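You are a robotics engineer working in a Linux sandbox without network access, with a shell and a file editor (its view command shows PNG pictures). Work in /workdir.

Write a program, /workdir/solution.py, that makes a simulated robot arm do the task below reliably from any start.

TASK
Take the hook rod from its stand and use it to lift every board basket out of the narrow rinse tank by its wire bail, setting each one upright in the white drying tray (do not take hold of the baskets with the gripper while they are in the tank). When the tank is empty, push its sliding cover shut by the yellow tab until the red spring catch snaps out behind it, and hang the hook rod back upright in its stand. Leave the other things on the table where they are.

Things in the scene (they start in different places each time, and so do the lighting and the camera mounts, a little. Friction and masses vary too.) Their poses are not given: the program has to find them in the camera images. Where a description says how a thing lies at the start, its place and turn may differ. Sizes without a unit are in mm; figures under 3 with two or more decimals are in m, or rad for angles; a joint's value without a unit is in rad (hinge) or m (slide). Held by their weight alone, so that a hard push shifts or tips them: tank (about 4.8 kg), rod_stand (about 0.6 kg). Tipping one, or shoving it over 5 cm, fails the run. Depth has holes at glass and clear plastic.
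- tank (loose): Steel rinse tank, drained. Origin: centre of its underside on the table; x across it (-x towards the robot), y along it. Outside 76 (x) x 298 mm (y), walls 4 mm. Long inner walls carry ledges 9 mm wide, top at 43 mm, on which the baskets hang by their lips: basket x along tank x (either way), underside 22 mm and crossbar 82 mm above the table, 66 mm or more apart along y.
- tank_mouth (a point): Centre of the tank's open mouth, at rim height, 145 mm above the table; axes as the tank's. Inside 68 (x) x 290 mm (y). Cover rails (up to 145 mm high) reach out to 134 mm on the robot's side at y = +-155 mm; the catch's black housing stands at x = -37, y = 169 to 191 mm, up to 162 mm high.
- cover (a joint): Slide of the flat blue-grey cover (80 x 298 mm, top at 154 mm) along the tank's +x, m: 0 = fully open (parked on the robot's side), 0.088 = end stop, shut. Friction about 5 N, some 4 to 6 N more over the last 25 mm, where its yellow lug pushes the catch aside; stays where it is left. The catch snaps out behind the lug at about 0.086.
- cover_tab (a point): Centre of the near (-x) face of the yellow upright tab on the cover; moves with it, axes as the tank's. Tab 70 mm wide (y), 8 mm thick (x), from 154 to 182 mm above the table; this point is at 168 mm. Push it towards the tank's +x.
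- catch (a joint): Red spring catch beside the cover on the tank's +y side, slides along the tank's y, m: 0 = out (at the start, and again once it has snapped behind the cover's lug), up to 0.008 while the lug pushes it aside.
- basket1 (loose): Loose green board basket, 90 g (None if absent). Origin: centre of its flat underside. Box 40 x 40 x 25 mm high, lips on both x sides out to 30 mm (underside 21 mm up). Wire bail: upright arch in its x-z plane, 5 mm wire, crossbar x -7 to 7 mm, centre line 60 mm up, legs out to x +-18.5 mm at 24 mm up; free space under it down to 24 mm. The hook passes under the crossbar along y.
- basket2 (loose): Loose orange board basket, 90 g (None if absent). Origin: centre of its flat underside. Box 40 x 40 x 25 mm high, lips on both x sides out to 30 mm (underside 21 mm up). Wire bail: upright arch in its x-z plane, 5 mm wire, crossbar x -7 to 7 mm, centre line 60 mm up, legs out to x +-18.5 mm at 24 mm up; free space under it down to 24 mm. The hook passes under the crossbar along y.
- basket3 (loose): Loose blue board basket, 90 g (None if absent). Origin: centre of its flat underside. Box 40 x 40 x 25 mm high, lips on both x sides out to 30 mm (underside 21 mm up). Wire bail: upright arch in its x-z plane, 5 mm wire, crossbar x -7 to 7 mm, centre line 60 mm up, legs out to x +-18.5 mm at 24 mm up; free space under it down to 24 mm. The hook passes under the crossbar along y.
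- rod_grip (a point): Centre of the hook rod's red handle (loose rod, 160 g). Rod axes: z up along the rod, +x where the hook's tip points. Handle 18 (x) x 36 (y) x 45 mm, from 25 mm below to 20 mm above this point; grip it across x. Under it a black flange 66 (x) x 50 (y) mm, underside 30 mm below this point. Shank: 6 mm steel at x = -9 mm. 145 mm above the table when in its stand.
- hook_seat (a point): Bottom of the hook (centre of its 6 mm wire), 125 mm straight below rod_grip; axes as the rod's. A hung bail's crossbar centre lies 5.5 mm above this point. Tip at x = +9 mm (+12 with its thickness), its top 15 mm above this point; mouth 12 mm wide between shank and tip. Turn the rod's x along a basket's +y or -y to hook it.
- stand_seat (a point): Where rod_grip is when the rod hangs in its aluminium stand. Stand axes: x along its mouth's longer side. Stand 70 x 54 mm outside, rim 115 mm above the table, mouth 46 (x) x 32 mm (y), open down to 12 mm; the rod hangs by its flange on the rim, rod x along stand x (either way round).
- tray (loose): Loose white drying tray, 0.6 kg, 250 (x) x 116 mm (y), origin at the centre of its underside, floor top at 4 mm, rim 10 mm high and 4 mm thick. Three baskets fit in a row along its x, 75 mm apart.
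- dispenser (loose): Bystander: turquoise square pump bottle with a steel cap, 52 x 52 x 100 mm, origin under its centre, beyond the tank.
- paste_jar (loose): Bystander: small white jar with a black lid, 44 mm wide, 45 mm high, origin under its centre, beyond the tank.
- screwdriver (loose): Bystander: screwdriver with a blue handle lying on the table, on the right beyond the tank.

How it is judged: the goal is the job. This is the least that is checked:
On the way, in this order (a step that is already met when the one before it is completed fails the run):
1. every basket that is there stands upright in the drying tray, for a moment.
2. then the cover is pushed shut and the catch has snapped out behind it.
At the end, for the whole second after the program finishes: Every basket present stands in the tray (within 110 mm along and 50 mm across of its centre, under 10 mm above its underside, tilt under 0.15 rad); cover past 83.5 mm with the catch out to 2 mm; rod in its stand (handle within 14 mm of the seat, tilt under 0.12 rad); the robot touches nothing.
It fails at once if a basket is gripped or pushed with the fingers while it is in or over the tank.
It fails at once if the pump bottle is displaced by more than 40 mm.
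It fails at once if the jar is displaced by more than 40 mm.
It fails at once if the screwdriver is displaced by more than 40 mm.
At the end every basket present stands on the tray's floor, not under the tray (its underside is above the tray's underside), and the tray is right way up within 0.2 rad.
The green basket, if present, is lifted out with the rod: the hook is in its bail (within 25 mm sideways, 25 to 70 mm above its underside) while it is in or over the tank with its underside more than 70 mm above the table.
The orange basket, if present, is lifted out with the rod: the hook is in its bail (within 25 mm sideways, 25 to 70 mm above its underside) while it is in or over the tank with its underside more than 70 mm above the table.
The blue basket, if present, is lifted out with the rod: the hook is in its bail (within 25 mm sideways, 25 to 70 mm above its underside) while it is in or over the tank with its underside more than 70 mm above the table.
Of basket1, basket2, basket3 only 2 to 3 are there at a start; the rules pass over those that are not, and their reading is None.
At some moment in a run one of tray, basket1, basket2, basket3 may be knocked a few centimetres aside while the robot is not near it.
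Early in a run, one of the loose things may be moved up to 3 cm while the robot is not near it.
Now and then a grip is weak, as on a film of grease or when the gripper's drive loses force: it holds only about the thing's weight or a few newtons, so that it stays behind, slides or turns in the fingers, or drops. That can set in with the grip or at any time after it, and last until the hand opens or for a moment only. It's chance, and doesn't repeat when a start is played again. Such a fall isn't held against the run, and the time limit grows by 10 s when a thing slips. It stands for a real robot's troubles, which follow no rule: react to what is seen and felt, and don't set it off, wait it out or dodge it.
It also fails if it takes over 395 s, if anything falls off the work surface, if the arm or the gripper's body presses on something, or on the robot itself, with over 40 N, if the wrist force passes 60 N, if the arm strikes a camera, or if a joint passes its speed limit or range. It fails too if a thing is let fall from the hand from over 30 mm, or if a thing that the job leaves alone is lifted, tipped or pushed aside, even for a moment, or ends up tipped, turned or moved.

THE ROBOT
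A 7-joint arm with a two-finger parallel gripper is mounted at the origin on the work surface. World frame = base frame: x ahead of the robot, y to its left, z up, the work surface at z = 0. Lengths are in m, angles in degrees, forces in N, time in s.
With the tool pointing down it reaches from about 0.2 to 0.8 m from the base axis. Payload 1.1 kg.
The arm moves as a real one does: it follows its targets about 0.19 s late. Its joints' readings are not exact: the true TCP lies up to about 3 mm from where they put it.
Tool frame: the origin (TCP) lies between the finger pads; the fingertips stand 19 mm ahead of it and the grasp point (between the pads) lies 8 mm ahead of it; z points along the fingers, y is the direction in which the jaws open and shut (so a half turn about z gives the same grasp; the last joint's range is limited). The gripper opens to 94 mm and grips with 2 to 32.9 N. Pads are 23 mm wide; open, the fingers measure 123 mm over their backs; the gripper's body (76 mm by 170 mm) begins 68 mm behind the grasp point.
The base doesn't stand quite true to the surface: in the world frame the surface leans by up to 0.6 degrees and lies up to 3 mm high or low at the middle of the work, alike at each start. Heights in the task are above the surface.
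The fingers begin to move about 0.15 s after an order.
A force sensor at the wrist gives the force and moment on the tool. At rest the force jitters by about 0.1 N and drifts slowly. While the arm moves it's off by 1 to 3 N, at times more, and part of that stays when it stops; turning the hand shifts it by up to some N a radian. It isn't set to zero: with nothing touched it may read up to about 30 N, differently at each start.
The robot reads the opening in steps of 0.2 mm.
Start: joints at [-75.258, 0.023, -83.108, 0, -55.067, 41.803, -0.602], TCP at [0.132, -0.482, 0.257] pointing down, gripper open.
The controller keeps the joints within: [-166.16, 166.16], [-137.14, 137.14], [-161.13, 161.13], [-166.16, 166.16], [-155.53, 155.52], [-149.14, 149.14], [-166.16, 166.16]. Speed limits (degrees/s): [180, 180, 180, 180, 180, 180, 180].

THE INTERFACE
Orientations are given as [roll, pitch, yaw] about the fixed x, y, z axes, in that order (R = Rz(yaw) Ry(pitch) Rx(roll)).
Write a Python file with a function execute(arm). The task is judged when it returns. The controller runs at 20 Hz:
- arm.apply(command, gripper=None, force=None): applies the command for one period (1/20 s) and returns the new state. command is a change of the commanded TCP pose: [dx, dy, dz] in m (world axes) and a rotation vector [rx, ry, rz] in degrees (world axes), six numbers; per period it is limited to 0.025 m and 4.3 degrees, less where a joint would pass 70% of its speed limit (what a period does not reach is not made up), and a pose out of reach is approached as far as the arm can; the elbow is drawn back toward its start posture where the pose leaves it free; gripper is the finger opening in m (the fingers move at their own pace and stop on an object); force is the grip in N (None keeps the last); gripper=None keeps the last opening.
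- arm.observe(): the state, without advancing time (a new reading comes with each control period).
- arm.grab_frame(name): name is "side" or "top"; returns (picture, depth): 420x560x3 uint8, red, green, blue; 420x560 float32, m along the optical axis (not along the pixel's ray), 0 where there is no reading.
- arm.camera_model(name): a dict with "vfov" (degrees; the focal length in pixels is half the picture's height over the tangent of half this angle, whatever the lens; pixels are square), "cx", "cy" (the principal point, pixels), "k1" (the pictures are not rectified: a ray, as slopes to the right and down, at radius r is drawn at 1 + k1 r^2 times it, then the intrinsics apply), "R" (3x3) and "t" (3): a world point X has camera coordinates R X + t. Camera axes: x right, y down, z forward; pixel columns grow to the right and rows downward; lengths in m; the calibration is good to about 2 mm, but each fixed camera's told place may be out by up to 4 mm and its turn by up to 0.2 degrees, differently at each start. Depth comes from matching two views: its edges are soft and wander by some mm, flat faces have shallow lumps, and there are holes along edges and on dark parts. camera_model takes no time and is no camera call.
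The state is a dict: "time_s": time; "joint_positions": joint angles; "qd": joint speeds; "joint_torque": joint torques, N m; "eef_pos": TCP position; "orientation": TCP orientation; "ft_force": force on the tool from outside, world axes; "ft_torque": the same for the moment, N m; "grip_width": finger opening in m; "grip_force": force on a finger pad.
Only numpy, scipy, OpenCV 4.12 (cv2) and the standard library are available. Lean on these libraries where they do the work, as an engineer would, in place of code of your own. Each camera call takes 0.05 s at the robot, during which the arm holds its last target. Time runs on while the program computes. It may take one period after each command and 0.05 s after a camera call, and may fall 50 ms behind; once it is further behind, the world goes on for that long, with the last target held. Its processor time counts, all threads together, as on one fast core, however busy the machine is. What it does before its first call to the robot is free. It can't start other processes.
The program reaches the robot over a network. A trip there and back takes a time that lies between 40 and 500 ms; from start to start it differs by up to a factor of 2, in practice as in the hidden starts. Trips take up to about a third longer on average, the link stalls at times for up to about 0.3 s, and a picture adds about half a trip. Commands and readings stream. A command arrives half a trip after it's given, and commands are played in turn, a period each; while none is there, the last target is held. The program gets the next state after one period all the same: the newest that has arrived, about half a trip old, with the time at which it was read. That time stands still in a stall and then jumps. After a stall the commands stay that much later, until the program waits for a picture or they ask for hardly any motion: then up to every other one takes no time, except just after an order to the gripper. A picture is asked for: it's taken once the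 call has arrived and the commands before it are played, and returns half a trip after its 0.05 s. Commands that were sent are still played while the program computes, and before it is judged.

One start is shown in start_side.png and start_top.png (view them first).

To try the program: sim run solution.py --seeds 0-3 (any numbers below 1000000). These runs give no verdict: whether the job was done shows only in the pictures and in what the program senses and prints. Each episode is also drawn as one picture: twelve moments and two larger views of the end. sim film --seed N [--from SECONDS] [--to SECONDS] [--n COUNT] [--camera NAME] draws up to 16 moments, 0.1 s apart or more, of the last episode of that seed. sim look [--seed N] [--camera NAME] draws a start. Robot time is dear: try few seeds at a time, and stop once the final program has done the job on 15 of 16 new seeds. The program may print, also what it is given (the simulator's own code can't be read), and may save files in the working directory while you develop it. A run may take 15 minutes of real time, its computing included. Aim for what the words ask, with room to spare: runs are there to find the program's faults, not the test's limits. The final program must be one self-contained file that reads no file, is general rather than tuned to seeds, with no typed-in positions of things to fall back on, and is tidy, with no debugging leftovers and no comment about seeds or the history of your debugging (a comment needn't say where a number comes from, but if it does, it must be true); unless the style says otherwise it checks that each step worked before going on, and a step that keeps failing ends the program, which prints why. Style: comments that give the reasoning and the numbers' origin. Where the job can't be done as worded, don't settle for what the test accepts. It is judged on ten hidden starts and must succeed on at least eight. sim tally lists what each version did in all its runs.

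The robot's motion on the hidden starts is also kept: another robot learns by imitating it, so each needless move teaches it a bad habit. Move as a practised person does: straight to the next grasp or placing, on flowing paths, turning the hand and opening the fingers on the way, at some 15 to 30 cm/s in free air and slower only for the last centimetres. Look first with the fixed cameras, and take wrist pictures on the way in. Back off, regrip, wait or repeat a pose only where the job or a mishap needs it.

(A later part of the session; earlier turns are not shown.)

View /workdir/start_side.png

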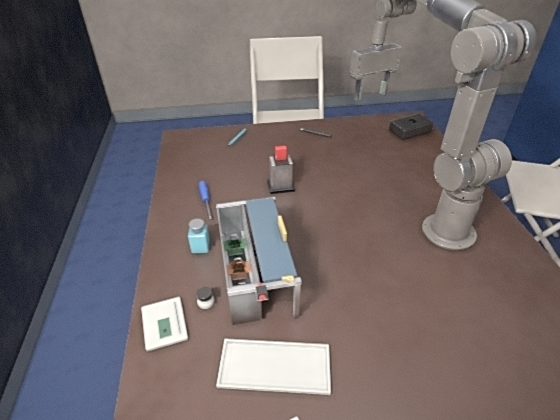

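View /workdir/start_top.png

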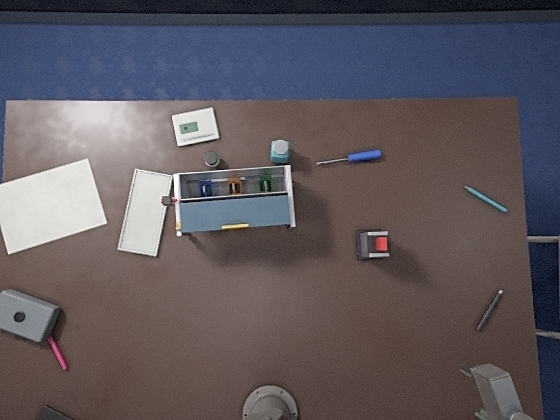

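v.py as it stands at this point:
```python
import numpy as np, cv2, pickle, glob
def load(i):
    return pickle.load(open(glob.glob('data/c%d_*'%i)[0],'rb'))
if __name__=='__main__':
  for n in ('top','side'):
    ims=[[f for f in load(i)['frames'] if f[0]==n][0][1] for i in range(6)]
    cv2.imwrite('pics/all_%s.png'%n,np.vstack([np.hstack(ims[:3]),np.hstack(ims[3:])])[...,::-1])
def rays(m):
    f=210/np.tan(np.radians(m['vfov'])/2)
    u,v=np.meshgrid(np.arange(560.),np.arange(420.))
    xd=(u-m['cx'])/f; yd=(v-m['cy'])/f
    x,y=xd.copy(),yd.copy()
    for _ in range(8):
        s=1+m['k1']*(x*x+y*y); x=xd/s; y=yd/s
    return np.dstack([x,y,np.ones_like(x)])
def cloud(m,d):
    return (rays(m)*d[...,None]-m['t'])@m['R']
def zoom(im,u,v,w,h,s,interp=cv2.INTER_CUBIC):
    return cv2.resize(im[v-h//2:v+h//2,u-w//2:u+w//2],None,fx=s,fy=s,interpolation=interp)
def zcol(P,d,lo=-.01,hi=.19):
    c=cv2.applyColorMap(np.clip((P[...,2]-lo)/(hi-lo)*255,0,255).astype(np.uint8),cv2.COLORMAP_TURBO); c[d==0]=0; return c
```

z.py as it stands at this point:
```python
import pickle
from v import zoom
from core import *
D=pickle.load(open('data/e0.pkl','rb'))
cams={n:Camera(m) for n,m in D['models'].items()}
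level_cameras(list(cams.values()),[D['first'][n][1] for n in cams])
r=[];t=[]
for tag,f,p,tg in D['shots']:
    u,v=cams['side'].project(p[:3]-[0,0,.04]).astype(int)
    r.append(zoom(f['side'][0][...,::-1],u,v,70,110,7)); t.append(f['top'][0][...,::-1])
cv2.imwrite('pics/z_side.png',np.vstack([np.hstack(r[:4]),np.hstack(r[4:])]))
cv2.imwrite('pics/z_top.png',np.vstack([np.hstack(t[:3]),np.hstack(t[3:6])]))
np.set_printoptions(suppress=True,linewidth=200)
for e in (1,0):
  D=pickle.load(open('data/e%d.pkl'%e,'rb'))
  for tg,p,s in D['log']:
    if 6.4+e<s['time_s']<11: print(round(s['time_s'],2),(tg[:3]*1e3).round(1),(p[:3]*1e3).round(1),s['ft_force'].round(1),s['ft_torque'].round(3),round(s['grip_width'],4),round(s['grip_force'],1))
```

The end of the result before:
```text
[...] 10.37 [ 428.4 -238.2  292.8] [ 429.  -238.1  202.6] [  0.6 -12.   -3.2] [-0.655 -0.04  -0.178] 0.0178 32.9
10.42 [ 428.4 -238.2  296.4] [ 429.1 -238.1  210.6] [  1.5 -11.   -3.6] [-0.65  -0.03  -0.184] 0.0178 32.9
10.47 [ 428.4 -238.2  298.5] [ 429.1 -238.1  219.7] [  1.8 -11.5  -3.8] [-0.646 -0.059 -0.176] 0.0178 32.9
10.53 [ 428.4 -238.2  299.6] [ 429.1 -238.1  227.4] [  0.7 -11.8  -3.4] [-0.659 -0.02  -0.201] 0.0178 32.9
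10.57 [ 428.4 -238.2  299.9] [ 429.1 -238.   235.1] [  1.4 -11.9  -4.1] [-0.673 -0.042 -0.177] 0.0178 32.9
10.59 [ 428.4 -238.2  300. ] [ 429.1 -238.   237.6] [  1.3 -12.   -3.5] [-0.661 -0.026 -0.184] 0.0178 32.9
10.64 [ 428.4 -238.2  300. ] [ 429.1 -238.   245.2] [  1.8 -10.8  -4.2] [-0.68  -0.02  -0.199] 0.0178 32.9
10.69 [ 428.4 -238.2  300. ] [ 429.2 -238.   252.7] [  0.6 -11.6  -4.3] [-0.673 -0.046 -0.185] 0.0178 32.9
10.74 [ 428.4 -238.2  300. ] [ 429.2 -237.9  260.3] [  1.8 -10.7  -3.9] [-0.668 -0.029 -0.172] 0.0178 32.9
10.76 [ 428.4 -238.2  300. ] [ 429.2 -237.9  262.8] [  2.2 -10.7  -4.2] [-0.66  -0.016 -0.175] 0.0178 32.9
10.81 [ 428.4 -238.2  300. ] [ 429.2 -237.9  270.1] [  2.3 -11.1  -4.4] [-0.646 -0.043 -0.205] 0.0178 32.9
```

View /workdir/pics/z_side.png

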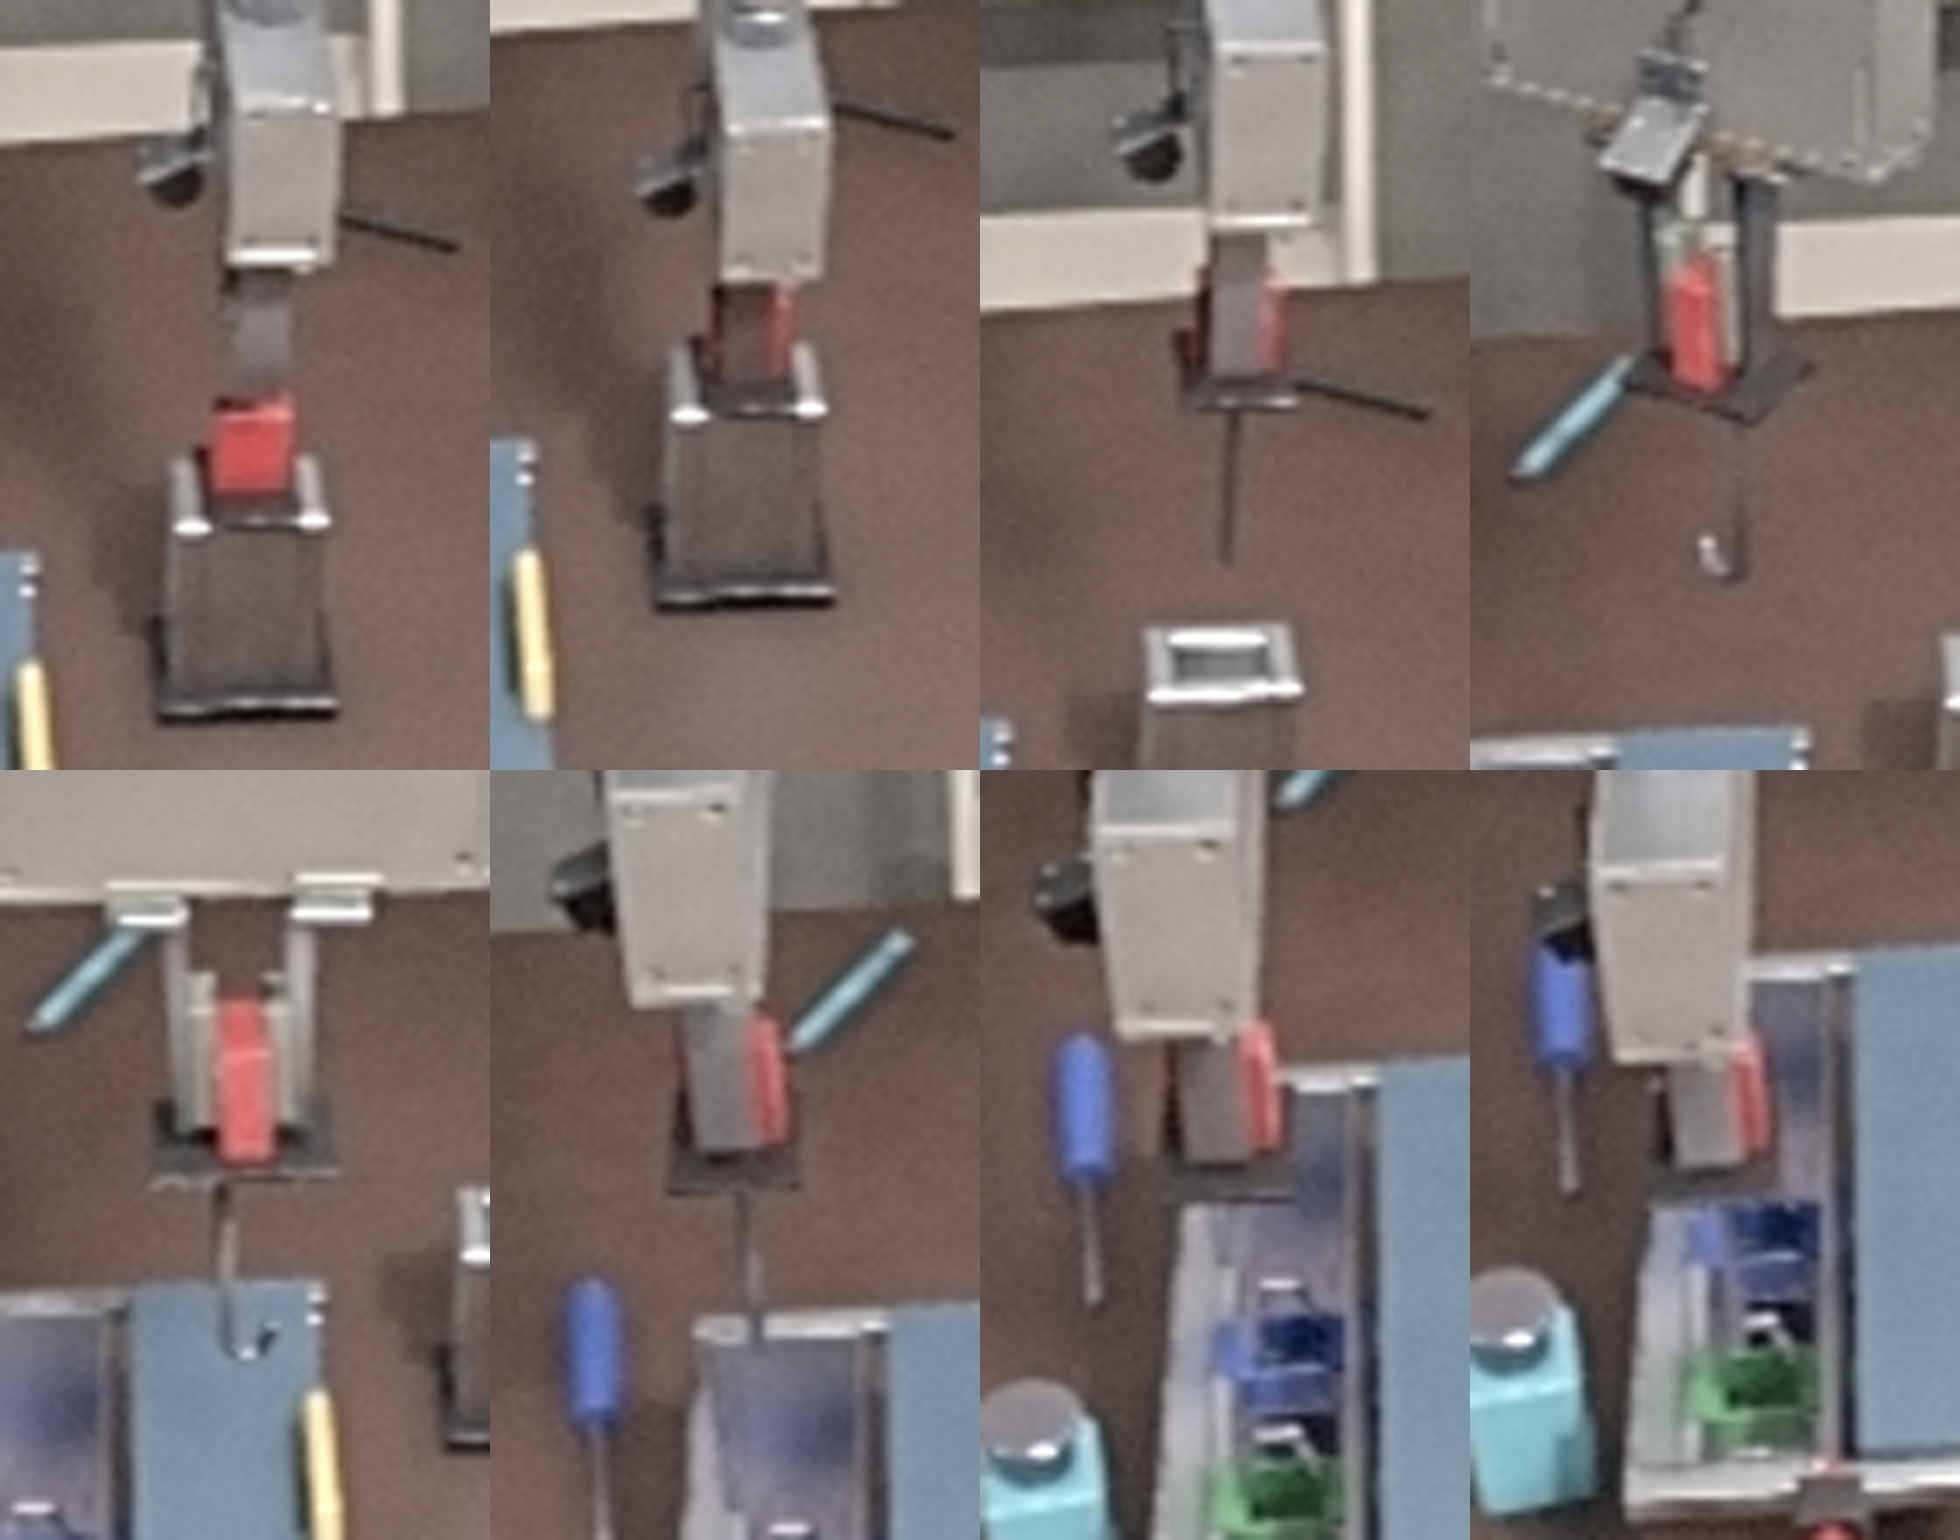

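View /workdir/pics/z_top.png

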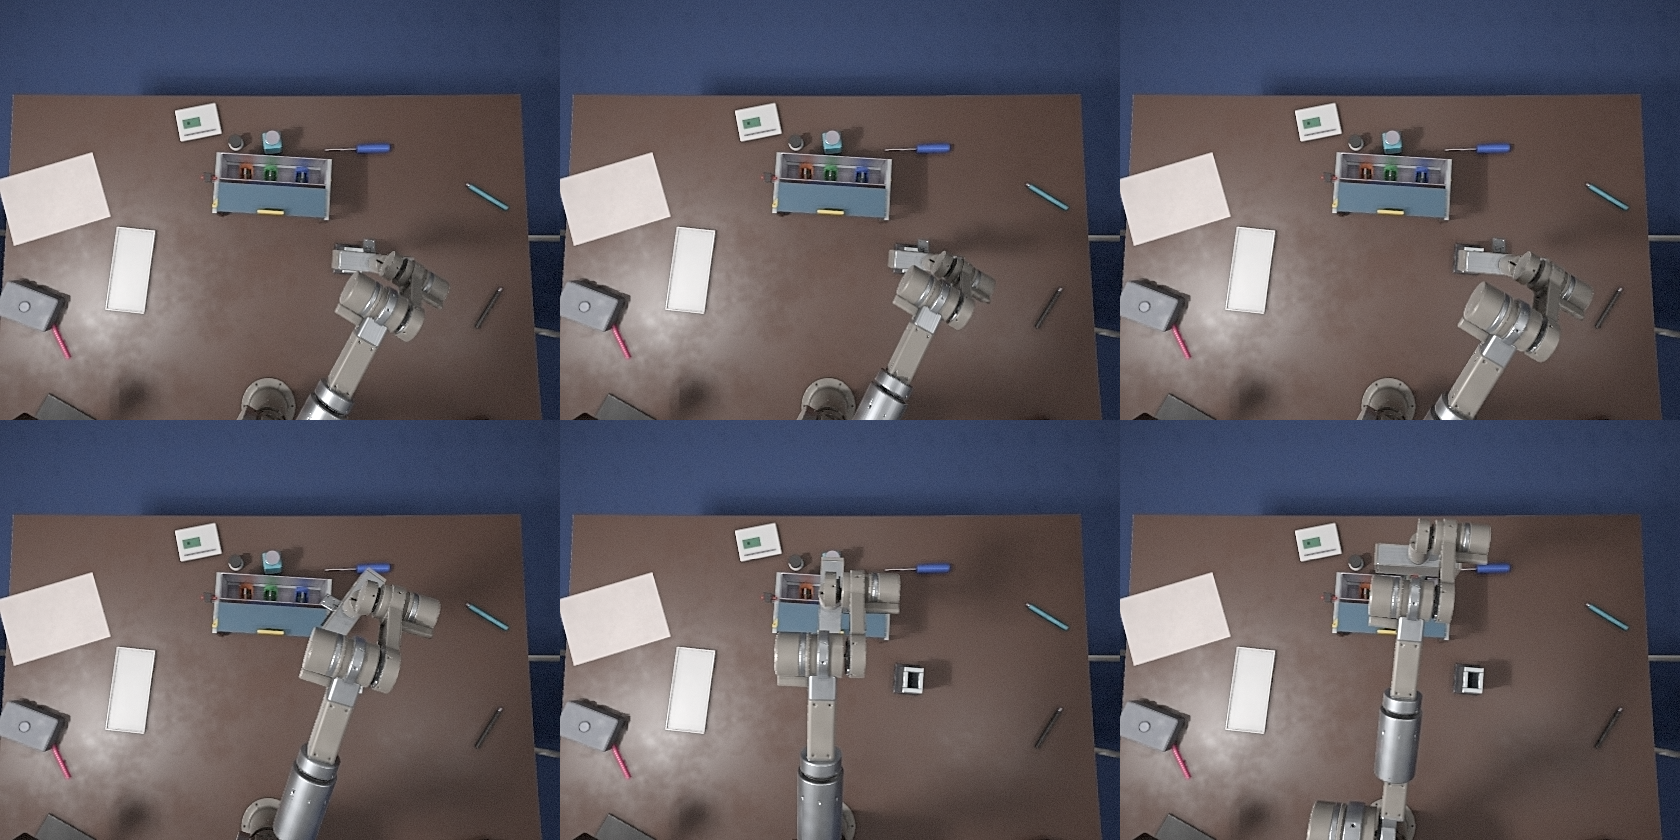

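```bash
cd /workdir; cat > vision.py <<'E'
import itertools

import cv2
import numpy as np
from scipy import ndimage
from scipy.optimize import least_squares
from scipy.spatial.transform import Rotation

cv2.setNumThreads(1)
MM = 1e-3
UP = np.array([0.0, 0.0, 1.0])


def rot_z(a):
    return np.array([[np.cos(a), -np.sin(a), 0], [np.sin(a), np.cos(a), 0], [0, 0, 1]])


def wrap(a, period=2 * np.pi):
    return (a + period / 2) % period - period / 2


def place(pose, points):
    """Points of a thing standing at pose (x, y, yaw), in the table frame."""
    return np.asarray(points, float) @ rot_z(pose[2]).T + [pose[0], pose[1], 0]


def local(pose, xy):
    """The inverse of place, for one point's x and y."""
    return (np.asarray(xy[:2]) - pose[:2]) @ rot_z(pose[2])[:2, :2]


def box(xs, ys, zs):
    """Corners, in m, of a box whose faces are given in mm."""
    return np.array(list(itertools.product(xs, ys, zs)), float) * MM


def grid(xs, ys, z):
    return np.stack(np.broadcast_arrays(xs[:, None], ys[None, :], z), -1)


def peak(values, positions):
    """Place of the maximum, refined by a parabola through its neighbours."""
    i = int(np.clip(np.argmax(values), 1, len(values) - 2))
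    a, b, c = values[i - 1:i + 2]
    shift = np.clip(0.5 * (a - c) / min(a - 2 * b + c, -1e-9), -1, 1)
    return positions[i] + shift * (positions[1] - positions[0])


def lookup(image, uv):
    return cv2.remap(image, uv.astype(np.float32), None, cv2.INTER_LINEAR, borderMode=cv2.BORDER_REPLICATE)


class Camera:
    def __init__(self, model):
        self.R, self.t = np.array(model["R"]), np.array(model["t"])
        self.k1 = model["k1"]
        self.centre = np.array([model["cx"], model["cy"]])
        self.focal = 210 / np.tan(np.radians(model["vfov"]) / 2)
        drawn = (np.dstack(np.meshgrid(np.arange(560.0), np.arange(420.0))) - self.centre) / self.focal
        slopes = drawn
        for _ in range(4):
            slopes = drawn / (1 + self.k1 * (slopes ** 2).sum(-1, keepdims=True))
        self.rays = np.dstack([slopes, np.ones((420, 560))]).astype(np.float32)
        self.depth_scale = 1.0

    @property
    def eye(self):
        return -self.t @ self.R

    def project(self, points):
        x, y, z = np.moveaxis(points @ self.R.T + self.t, -1, 0)
        gain = self.focal / z * (1 + self.k1 * (x * x + y * y) / (z * z))
        return np.stack([x * gain, y * gain], -1) + self.centre

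    def cloud(self, depth):
        d = np.where(depth > 0, depth * np.float32(self.depth_scale), np.float32("nan"))
        return (self.rays * d[..., None] - self.t.astype(np.float32)) @ self.R.astype(np.float32)

    def on_level(self, mask, z):
        """Where the masked pixels' rays meet height z; exact where depth is blurred."""
        rays = self.rays[mask] @ self.R
        return self.eye + rays * ((z - self.eye[2]) / rays[:, 2:])


class View:
    def __init__(self, cam, picture, depth):
        self.cam, self.picture, self.depth = cam, picture, depth
        self.r, self.g, self.b = cv2.split(picture.astype(np.float32))
        self.grey = 0.3 * self.r + 0.59 * self.g + 0.11 * self.b
        self.points = cam.cloud(depth)
        self.height = np.ascontiguousarray(self.points[..., 2])

    def sample(self, image, points):
        return lookup(image, self.cam.project(points))

    def hidden(self, points, above=0.2):
        """Share of the points that something higher (the arm) hides."""
        return np.mean(self.sample(self.height, np.reshape(points, (1, -1, 3))) > above)

    def colour(self, name):
        """How far a pixel leans to the named colour, in grey levels."""
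        r, g, b = self.r, self.g, self.b
        if name == "green":
            return g - np.maximum(r, b)
        if name == "blue":
            return b - np.maximum(r, g) - np.maximum(g - r - 0.5 * (b - g), 0)
        if name == "orange":
            return np.minimum(r - g, 3 * (g - b)) - 0.1 * r
        return r - g - 2 * np.maximum(g - b, 0) - 0.1 * r


def table_plane(cam, depth):
    p = cam.cloud(depth)[::3, ::3].reshape(-1, 3).astype(float)
    p = p[(abs(p[:, 0] - 0.5) < 0.3) & (abs(p[:, 1]) < 0.5) & (abs(p[:, 2]) < 0.03)]
    A = np.c_[p[:, :2], np.ones(len(p))]
    keep = np.ones(len(p), bool)
    for _ in range(5):
        plane = np.linalg.lstsq(A[keep], p[keep, 2], rcond=None)[0]
        off = p[:, 2] - A @ plane
        keep = abs(off) < 2.5 * off[keep].std()
    return plane


def level_cameras(cams, depths):
    planes = [table_plane(c, d) for c, d in zip(cams, depths)]
    a, b, height = np.mean(planes, 0)
    lean = Rotation.from_rotvec([b, -a, 0])
    origin = height * UP
    for cam, plane in zip(cams, planes):
        cam.t = cam.t + cam.R @ origin
        cam.R = cam.R @ lean.as_matrix()
        own = (plane - [a, b, height]) @ [0.5, 0, 1]
        cam.depth_scale = cam.eye[2] / (cam.eye[2] - own)
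    return lean, origin


def largest_blob(mask, least):
    count, labels, stats, _ = cv2.connectedComponentsWithStats(mask.astype(np.uint8))
    if count < 2 or stats[1:, cv2.CC_STAT_AREA].max() < least:
        return None
    return labels == 1 + np.argmax(stats[1:, cv2.CC_STAT_AREA])


def outline_points(cam, score, corners, reach, contrast):
    uv = cam.project(corners)
    hull = cv2.convexHull(uv.astype(np.float32), returnPoints=False).ravel()
    mix, normals = [], []
    for i, j in zip(hull, np.roll(hull, -1)):
        edge = uv[j] - uv[i]
        length = np.hypot(*edge)
        if length > 4:
            s = np.linspace(1.5 / length, 1 - 1.5 / length, int(min(length - 2, 40)))[:, None]
            mix.append((1 - s) * np.eye(len(uv))[i] + s * np.eye(len(uv))[j])
            normals.append(np.tile([edge[1] / length, -edge[0] / length], (len(s), 1)))
    mix, normals = np.vstack(mix), np.vstack(normals)
    start = cam.project(mix @ corners)
    steps = np.arange(-reach, reach + 0.01, 0.25)
    line = start[:, None] + steps[None, :, None] * normals[:, None]
    fall = lookup(score, line - normals[:, None]) - lookup(score, line + normals[:, None])
    weight = np.maximum(fall - 0.7 * fall.max(1, keepdims=True), 0) + 1e-9
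    found = start + normals * (weight @ steps / weight.sum(1))[:, None]
    good = fall.max(1) > contrast
    return mix[good], normals[good], found[good], len(mix)


def fit_outline(sights, solid, guess, contrast):
    p = np.array(guess, float)
    for reach in (4, 2, 2):
        edges = [(cam, *outline_points(cam, score, solid(p), reach, contrast)) for cam, score in sights]

        def misfit(q):
            corners = solid(q)
            return np.concatenate([((cam.project(mix @ corners) - found) * normals).sum(1)
                                   for cam, mix, normals, found, _ in edges])

        if len(misfit(p)) < 12:
            return p, 0.0
        p = least_squares(misfit, p, loss="soft_l1", f_scale=0.3, x_scale="jac", max_nfev=6).x
    return p, np.sum(abs(misfit(p)) < 1) / sum(e[-1] for e in edges)


CELL = 2 * MM


def drawing(half_x, half_y, patches):
    x, y = np.meshgrid(np.arange(-half_x, half_x + 1, 2), np.arange(-half_y, half_y + 1, 2), indexing="ij")
    out = np.zeros(x.shape)
    for hx, hy, value in patches:
        out += np.clip((hx - abs(x) + 1) / 2, 0, 1) * np.clip((hy - abs(y) + 1) / 2, 0, 1) * (value - out)
    return ndimage.gaussian_filter(out, 0.8).astype(np.float32)


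def match(view, image, pattern, z, near, span, turns):
    xs, ys = [(np.arange(n) - (n - 1) / 2) * CELL for n in np.add(pattern.shape, 2 * int(span / CELL))]
    flat = grid(xs, ys, z)
    yaws = near[2] + np.radians(turns)
    scores = np.array([cv2.matchTemplate(view.sample(image, place([*near[:2], a], flat)), pattern,
                                         cv2.TM_CCOEFF_NORMED) for a in yaws])
    k, i, j = np.unravel_index(np.argmax(scores), scores.shape)
    shifts = (np.arange(scores.shape[1]) - int(span / CELL)) * CELL
    x, y, _ = place([*near[:2], yaws[k]], [peak(scores[k, :, j], shifts), peak(scores[k, i], shifts), 0])
    return np.array([x, y, peak(scores.max((1, 2)), yaws)]), scores.max()


COVER_TOP = box((-40, 40), (-149, 149), (154,))
HANDLE = box((-9, 9), (-18, 18), (-25, 20))
TRAY_TOP = box((-125, 125), (-58, 58), (10,))
STAND_RIM = drawing(42, 34, [(35, 27, 1), (23, 16, 0)])
BASKET_TOP = drawing(38, 28, [(30, 16, 1), (20, 20, 1), (16, 16, 0.2)])


def find_cover(view, near=None):
    blue = view.b - view.r
    if near is None:
        blob = largest_blob((blue > 0.15 * view.grey) & (abs(view.height - 0.154) < 0.02), 600)
        if blob is None:
            return None
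        (x, y), (w, h), turn = cv2.minAreaRect(view.cam.on_level(blob, 0.154)[:, :2].astype(np.float32))
        near = [x, y, wrap(np.radians(turn + (90 if w > h else 0)), np.pi)]
    pose, share = fit_outline([(view.cam, blue)], lambda p: place(p, COVER_TOP), near, 7)
    return pose if share > 0.5 else None


def find_tank(top, cover):
    xs = np.arange(90, 140, 0.5) * MM
    profile = np.median(top.sample(top.grey, place(cover, grid(xs, np.linspace(-0.13, 0.13, 60), 0.145))), 1)
    ridge = profile[10:-10] - (profile[:-20] + profile[20:]) / 2
    return np.r_[place(cover, [peak(ridge, xs[10:-10]) - 0.036, 0, 0])[:2], cover[2]]


def find_hanging_rod(views):
    blob = largest_blob((views[0].colour("red") > 40) & (abs(views[0].height - 0.15) < 0.04), 50)
    if blob is None:
        return None
    x, y, _ = views[0].cam.on_level(blob, 0.145).mean(0)
    sights = [(v.cam, v.r - v.g) for v in views]
    fits = [fit_outline(sights, lambda p: place(p, HANDLE + 0.145 * UP), [x, y, a], 12)
            for a in np.radians([0, 60, 120])]
    return max(fits, key=lambda f: f[1])


def find_stand(view, near):
    return match(view, view.b, STAND_RIM, 0.115, near, 0.04, np.arange(0, 180, 5))


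def find_tray(top, near=None):
    cell = 4 * MM
    white = np.log(np.minimum(top.g, top.b) + 10)
    low = 1 - cv2.dilate((top.height > 0.06).astype(np.float32), np.ones((3, 3)))
    if near is None:
        near, span, turns = (0.5, 0, 0), 0.65, np.arange(-90, 90, 6)
    else:
        span, turns = 0.22, np.arange(-30, 31, 5)
    xs = np.arange(-span, span, cell)
    flat = grid(xs, xs, 0.01)
    layers = top.sample(np.dstack([white, low]), place([*near[:2], 0], flat))
    middle = span / cell
    best = (-np.inf, None)
    for yaw in near[2] + np.radians(turns):
        w, ok = cv2.split(cv2.warpAffine(layers, cv2.getRotationMatrix2D((middle, middle), -np.degrees(yaw), 1),
                                         layers.shape[:2]))
        ends = cv2.blur(np.clip(np.roll(w, -1, 0) - np.roll(w, 1, 0), -0.2, 0.2) * ok, (29, 1))
        sides = cv2.blur(np.clip(np.roll(w, -1, 1) - np.roll(w, 1, 1), -0.2, 0.2) * ok, (1, 61))
        score = np.roll(ends, 31, 0) - np.roll(ends, -31, 0) + np.roll(sides, 14, 1) - np.roll(sides, -15, 1)
        i, j = np.unravel_index(np.argmax(score), score.shape)
        if score[i, j] > best[0]:
            best = score[i, j], [*place([*near[:2], yaw], [xs[i], xs[j] + cell / 2, 0])[:2], yaw]
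    pose, share = fit_outline([(top.cam, white)], lambda p: place(p, TRAY_TOP), best[1], 0.08)
    return pose, share, best[0]


def basket_in_tank(top, tank, name):
    xs, ys = np.arange(-14, 29.0) * MM, np.arange(-150, 151.0) * MM
    colour = top.sample(top.colour(name), place(tank, grid(xs, ys, 0.047))).mean(0)
    strength = ndimage.uniform_filter1d(colour, 40).max()
    shape = np.r_[-np.ones(8), np.ones(8), np.zeros(25), np.ones(8), -np.ones(8)]
    filled = ndimage.uniform_filter1d(colour, 41)
    y = peak(ndimage.correlate1d(colour, shape) / 16 + filled, ys)
    across = y + np.r_[-12:-5, 6:13] * MM
    value = np.maximum(np.maximum(top.r, top.g), top.b)
    profile = top.sample(value, place(tank, grid(xs, across, 0.047))).mean(1)
    rise = profile[4:] - profile[:-4]
    near_lip = abs(xs[2:-2] - 0.016) < 0.0055
    x = np.clip(peak(rise[near_lip], xs[2:-2][near_lip]) - 0.016, -0.004, 0.004)
    return np.array([x, y]), strength


def hand_rotation(pose):
    return Rotation.from_euler("ZXY", [pose[3], np.pi, pose[4]])


def rod_in_hand(side, empty, pose, facings):
    """returns (slide, shift, tilt, facing, scores)"""
    now = np.log(side.picture.astype(np.float32) + 15)
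    change = now - np.log(empty.picture.astype(np.float32) + 15)

    def response(kernel):
        both = np.minimum(*[abs(cv2.filter2D(im, -1, np.array(kernel, np.float32))) for im in (now, change)])
        return np.maximum.reduce(cv2.split(both))

    step = np.array([[-1, -1, -1], [0, 0, 0], [1, 1, 1]]) / 3
    level, upright = np.tanh(response(step) / 0.25), np.tanh(response(step.T) / 0.25)
    ridge = np.tanh(response(np.tile([-1, -1, 0, 1, 2, 1, 0, -1, -1], (3, 1)) / 12) / 0.15)
    R = hand_rotation(pose).as_matrix()
    toward = np.sign((side.cam.eye - pose[:3]) @ R)
    # tool frame, relative to rod_grip
    front = np.array([[x, 33 * toward[1], 30] for x in np.linspace(-22, 22, 12)]) * MM
    flank = np.array([[x, y * toward[1], 28] for x in (-25, 25) for y in np.linspace(14, 30, 4)]) * MM
    best = None
    for facing in facings:
        shank = np.array([[0, -9 * facing, z] for z in np.linspace(70, 120, 14)]) * MM
        points = np.vstack([front, flank, shank])
        centre = np.zeros(3)
        for axes in ((np.arange(-8, 40, 2) * MM, np.arange(-12, 13, 2) * MM, np.radians(np.arange(-20, 21, 2))),
                     (np.arange(-4, 5) * 0.5 * MM, np.arange(-4, 5) * 0.5 * MM, np.radians(np.arange(-4, 5) * 0.5))):
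            tries = centre + np.stack(np.meshgrid(*axes), -1).reshape(-1, 3)
            slide, shift, tilt = tries.T[:, :, None]
            x, y, z = points.T[:, None, :]
            moved = np.stack(np.broadcast_arrays(shift + x * np.cos(tilt) + z * np.sin(tilt), y,
                                                 0.002 + slide + z * np.cos(tilt) - x * np.sin(tilt)), -1)
            uv = side.cam.project(moved @ R.T + pose[:3])
            parts = np.c_[lookup(level, uv[:, :12]).mean(1), lookup(np.maximum(level, upright), uv[:, 12:20]).mean(1),
                          lookup(ridge, uv[:, 20:]).mean(1)]
            score = parts @ [1, 0.7, 1]
            centre = tries[np.argmax(score)]
        print('   rod', facing, (centre * [1e3, 1e3, 57.3]).round(1), parts[np.argmax(score)].round(2))
        if best is None or score.max() > best[0]:
            best = score.max(), facing, centre
    return best
E
cat > z.py <<'E'
from v import load
from vision import *
import time,pickle
f=lambda p:np.round([p[0]*1e3,p[1]*1e3,np.degrees(p[2])],1)
for i in range(6):
    D=load(i)
    cams={n:Camera(D[n]) for n in ('top','side')}
    fr={n:[f[1:] for f in D['frames'] if f[0]==n] for n in cams}
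    level_cameras(list(cams.values()),[fr[n][0][1] for n in cams])
    V=[View(cams[n],*fr[n][0]) for n in cams]
    c=[find_cover(v) for v in V]
    for v,s in zip(V,(.5,-.5)): v.cam.t=v.cam.t-v.cam.R@np.r_[(c[1]-c[0])[:2]*s,0]
    V=[View(cams[n],*fr[n][0]) for n in cams]
    tank=find_tank(V[0],find_cover(V[0]))
    t=time.time();h,q=find_hanging_rod(V); print(i,f(h),q,time.time()-t)
    t=time.time();tr,q,s=find_tray(V[0]); print(' tray',f(tr),q,s,time.time()-t,local(tank,tr))
    t=time.time();tr,q,s=find_tray(V[0],tr+[.02,.02,.2]); print(' tray',f(tr),q,s,time.time()-t)
    for n in ('green','orange','blue'):
        p,s=basket_in_tank(V[0],tank,n); print('  ',n,(p*1e3).round(1),round(s,1))
D=pickle.load(open('data/e0.pkl','rb'))
cams={n:Camera(m) for n,m in D['models'].items()}
level_cameras(list(cams.values()),[D['first'][n][1] for n in cams])
E=View(cams['side'],*D['first']['side'])
for tag,fr,p,tg in D['shots'][2:]:
    print(tag); t=time.time(); rod_in_hand(View(cams['side'],*fr['side']),E,p,(1,-1)); print(time.time()-t)
    for n in cams:
      s,q=find_stand(View(cams[n],*fr[n]),[.428,-.238,0]); print(f(s),q)
E
OMP_NUM_THREADS=1 python3 z.py
```

```text
0 [576.5 407.6 100.5] 0.6326530612244898 0.05071592330932617
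 tray [ 543.9 -408.5    0.8] 1.0 0.8 0.11994695663452148 [-0.1498669  -0.33372942]
 tray [ 543.9 -408.5    0.8] 1.0 0.7937421 0.02332758903503418
   green [-1.  1.] 17.5
   orange [  0.2 -94.1] 16.7
   blue [ 1.5 91.6] 23.7
1 [468.9 285.6  75.4] 0.8735632183908046 0.06107592582702637
 tray [ 468.6 -338.4  -11.5] 1.0 0.7749232 0.12768936157226562 [-0.04934829 -0.25452914]
 tray [ 468.6 -338.4  -11.5] 1.0 0.7540841 0.0262296199798584
   green [-1.2  3.6] 19.3
   orange [ -0.1 -94.4] 17.9
   blue [  0.7 101.9] 19.5
2 [559.5 319.5  87.1] 0.898876404494382 0.05277705192565918
 tray [ 425.3 -423.3   -8.1] 1.0 0.74714553 0.11086010932922363 [-0.15077805 -0.42663003]
 tray [ 425.3 -423.4   -8.1] 1.0 0.78223044 0.027387380599975586
   green [ -3.  -34.4] -3.1
   orange [-3.8 90.3] 14.5
   blue [ 0.6 10.1] 30.0
3 [594.4 270.1  72.5] 0.9302325581395349 0.05770611763000488
 tray [ 3.720e+02 -2.928e+02  3.000e-01] 1.0 0.8 0.11307621002197266 [-0.28779131 -0.24705766]
 tray [ 3.720e+02 -2.928e+02  3.000e-01] 1.0 0.7898797 0.018621206283569336
   green [-1.7 89.9] 19.4
   orange [   4.  -127.7] -20.4
   blue [ -1.3 -84.3] 25.8
4 [493.6 339.5 102.1] 0.8426966292134831 0.05885672569274902
 tray [ 460.4 -382.    -0.7] 1.0 0.7998482 0.1246035099029541 [-0.16566167 -0.29390452]
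 tray [ 460.4 -382.    -0.7] 1.0 0.8 0.023609638214111328
   green [  2.9 -95.9] 13.3
   orange [-1.5 89.9] 11.7
   blue [0.1 4.9] 23.0
5 [ 428.7 -238.2   80.7] 1.0 0.05098319053649902
 tray [401.5 418.4  -6.3] 1.0 0.7915039 0.1295461654663086 [-0.30879219  0.41494417]
 tray [401.5 418.4  -6.3] 1.0 0.7313132 0.02372264862060547
   green [-1.7  9.8] 18.9
   orange [-0.7 83.1] 15.6
   blue [ -2.6 -84.4] 28.8
lift
   rod 1 [-7.5 -1.   1. ] [0.69 0.74 0.88]
   rod -1 [-8.   0.  -0.5] [0.72 0.74 0.87]
0.11220455169677734
[ 429.4 -242.2    0. ] 0.43636566
[ 429.6 -234.   175. ] 0.80045086
turn
   rod 1 [ 0.  -4.5  3. ] [0.48 0.63 0.4 ]
   rod -1 [-1.  -6.5  2. ] [0.5  0.62 0.62]
0.09017348289489746
[ 394.7 -207.8   73.6] 0.4922512
[ 429.6 -234.   175. ] 0.8001164
turn2
   rod 1 [13.  -9.5  6. ] [0.54 0.82 0.21]
   rod -1 [ 14.5 -11.  -19.5] [0.56 0.62 0.79]
0.0878140926361084
[ 428.6 -237.1  175. ] 0.92997414
[ 429.6 -234.   175. ] 0.8001115
over
   rod 1 [-6.   0.5 -1. ] [0.53 0.75 0.67]
   rod -1 [-6.   0.   0.5] [0.52 0.75 0.73]
0.09311842918395996
[ 428.6 -237.1  175. ] 0.93062955
[ 429.6 -234.   175. ] 0.7997417
over2
   rod 1 [-10.   11.5 -21. ] [0.64 0.67 0.4 ]
   rod -1 [ 2.   8.5 -3.5] [0.83 0.24 0.43]
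0.09944915771484375
[ 428.6 -237.1  175. ] 0.93068683
[ 429.6 -233.9  175. ] 0.80067873
in
   rod 1 [ 0. -1. -1.] [0.76 0.57 0.57]
   rod -1 [-5.5 -2.   2. ] [0.72 0.62 0.61]
0.08231806755065918
[ 428.6 -237.1  175. ] 0.9308071
[ 429.6 -233.9  175. ] 0.80074406
```

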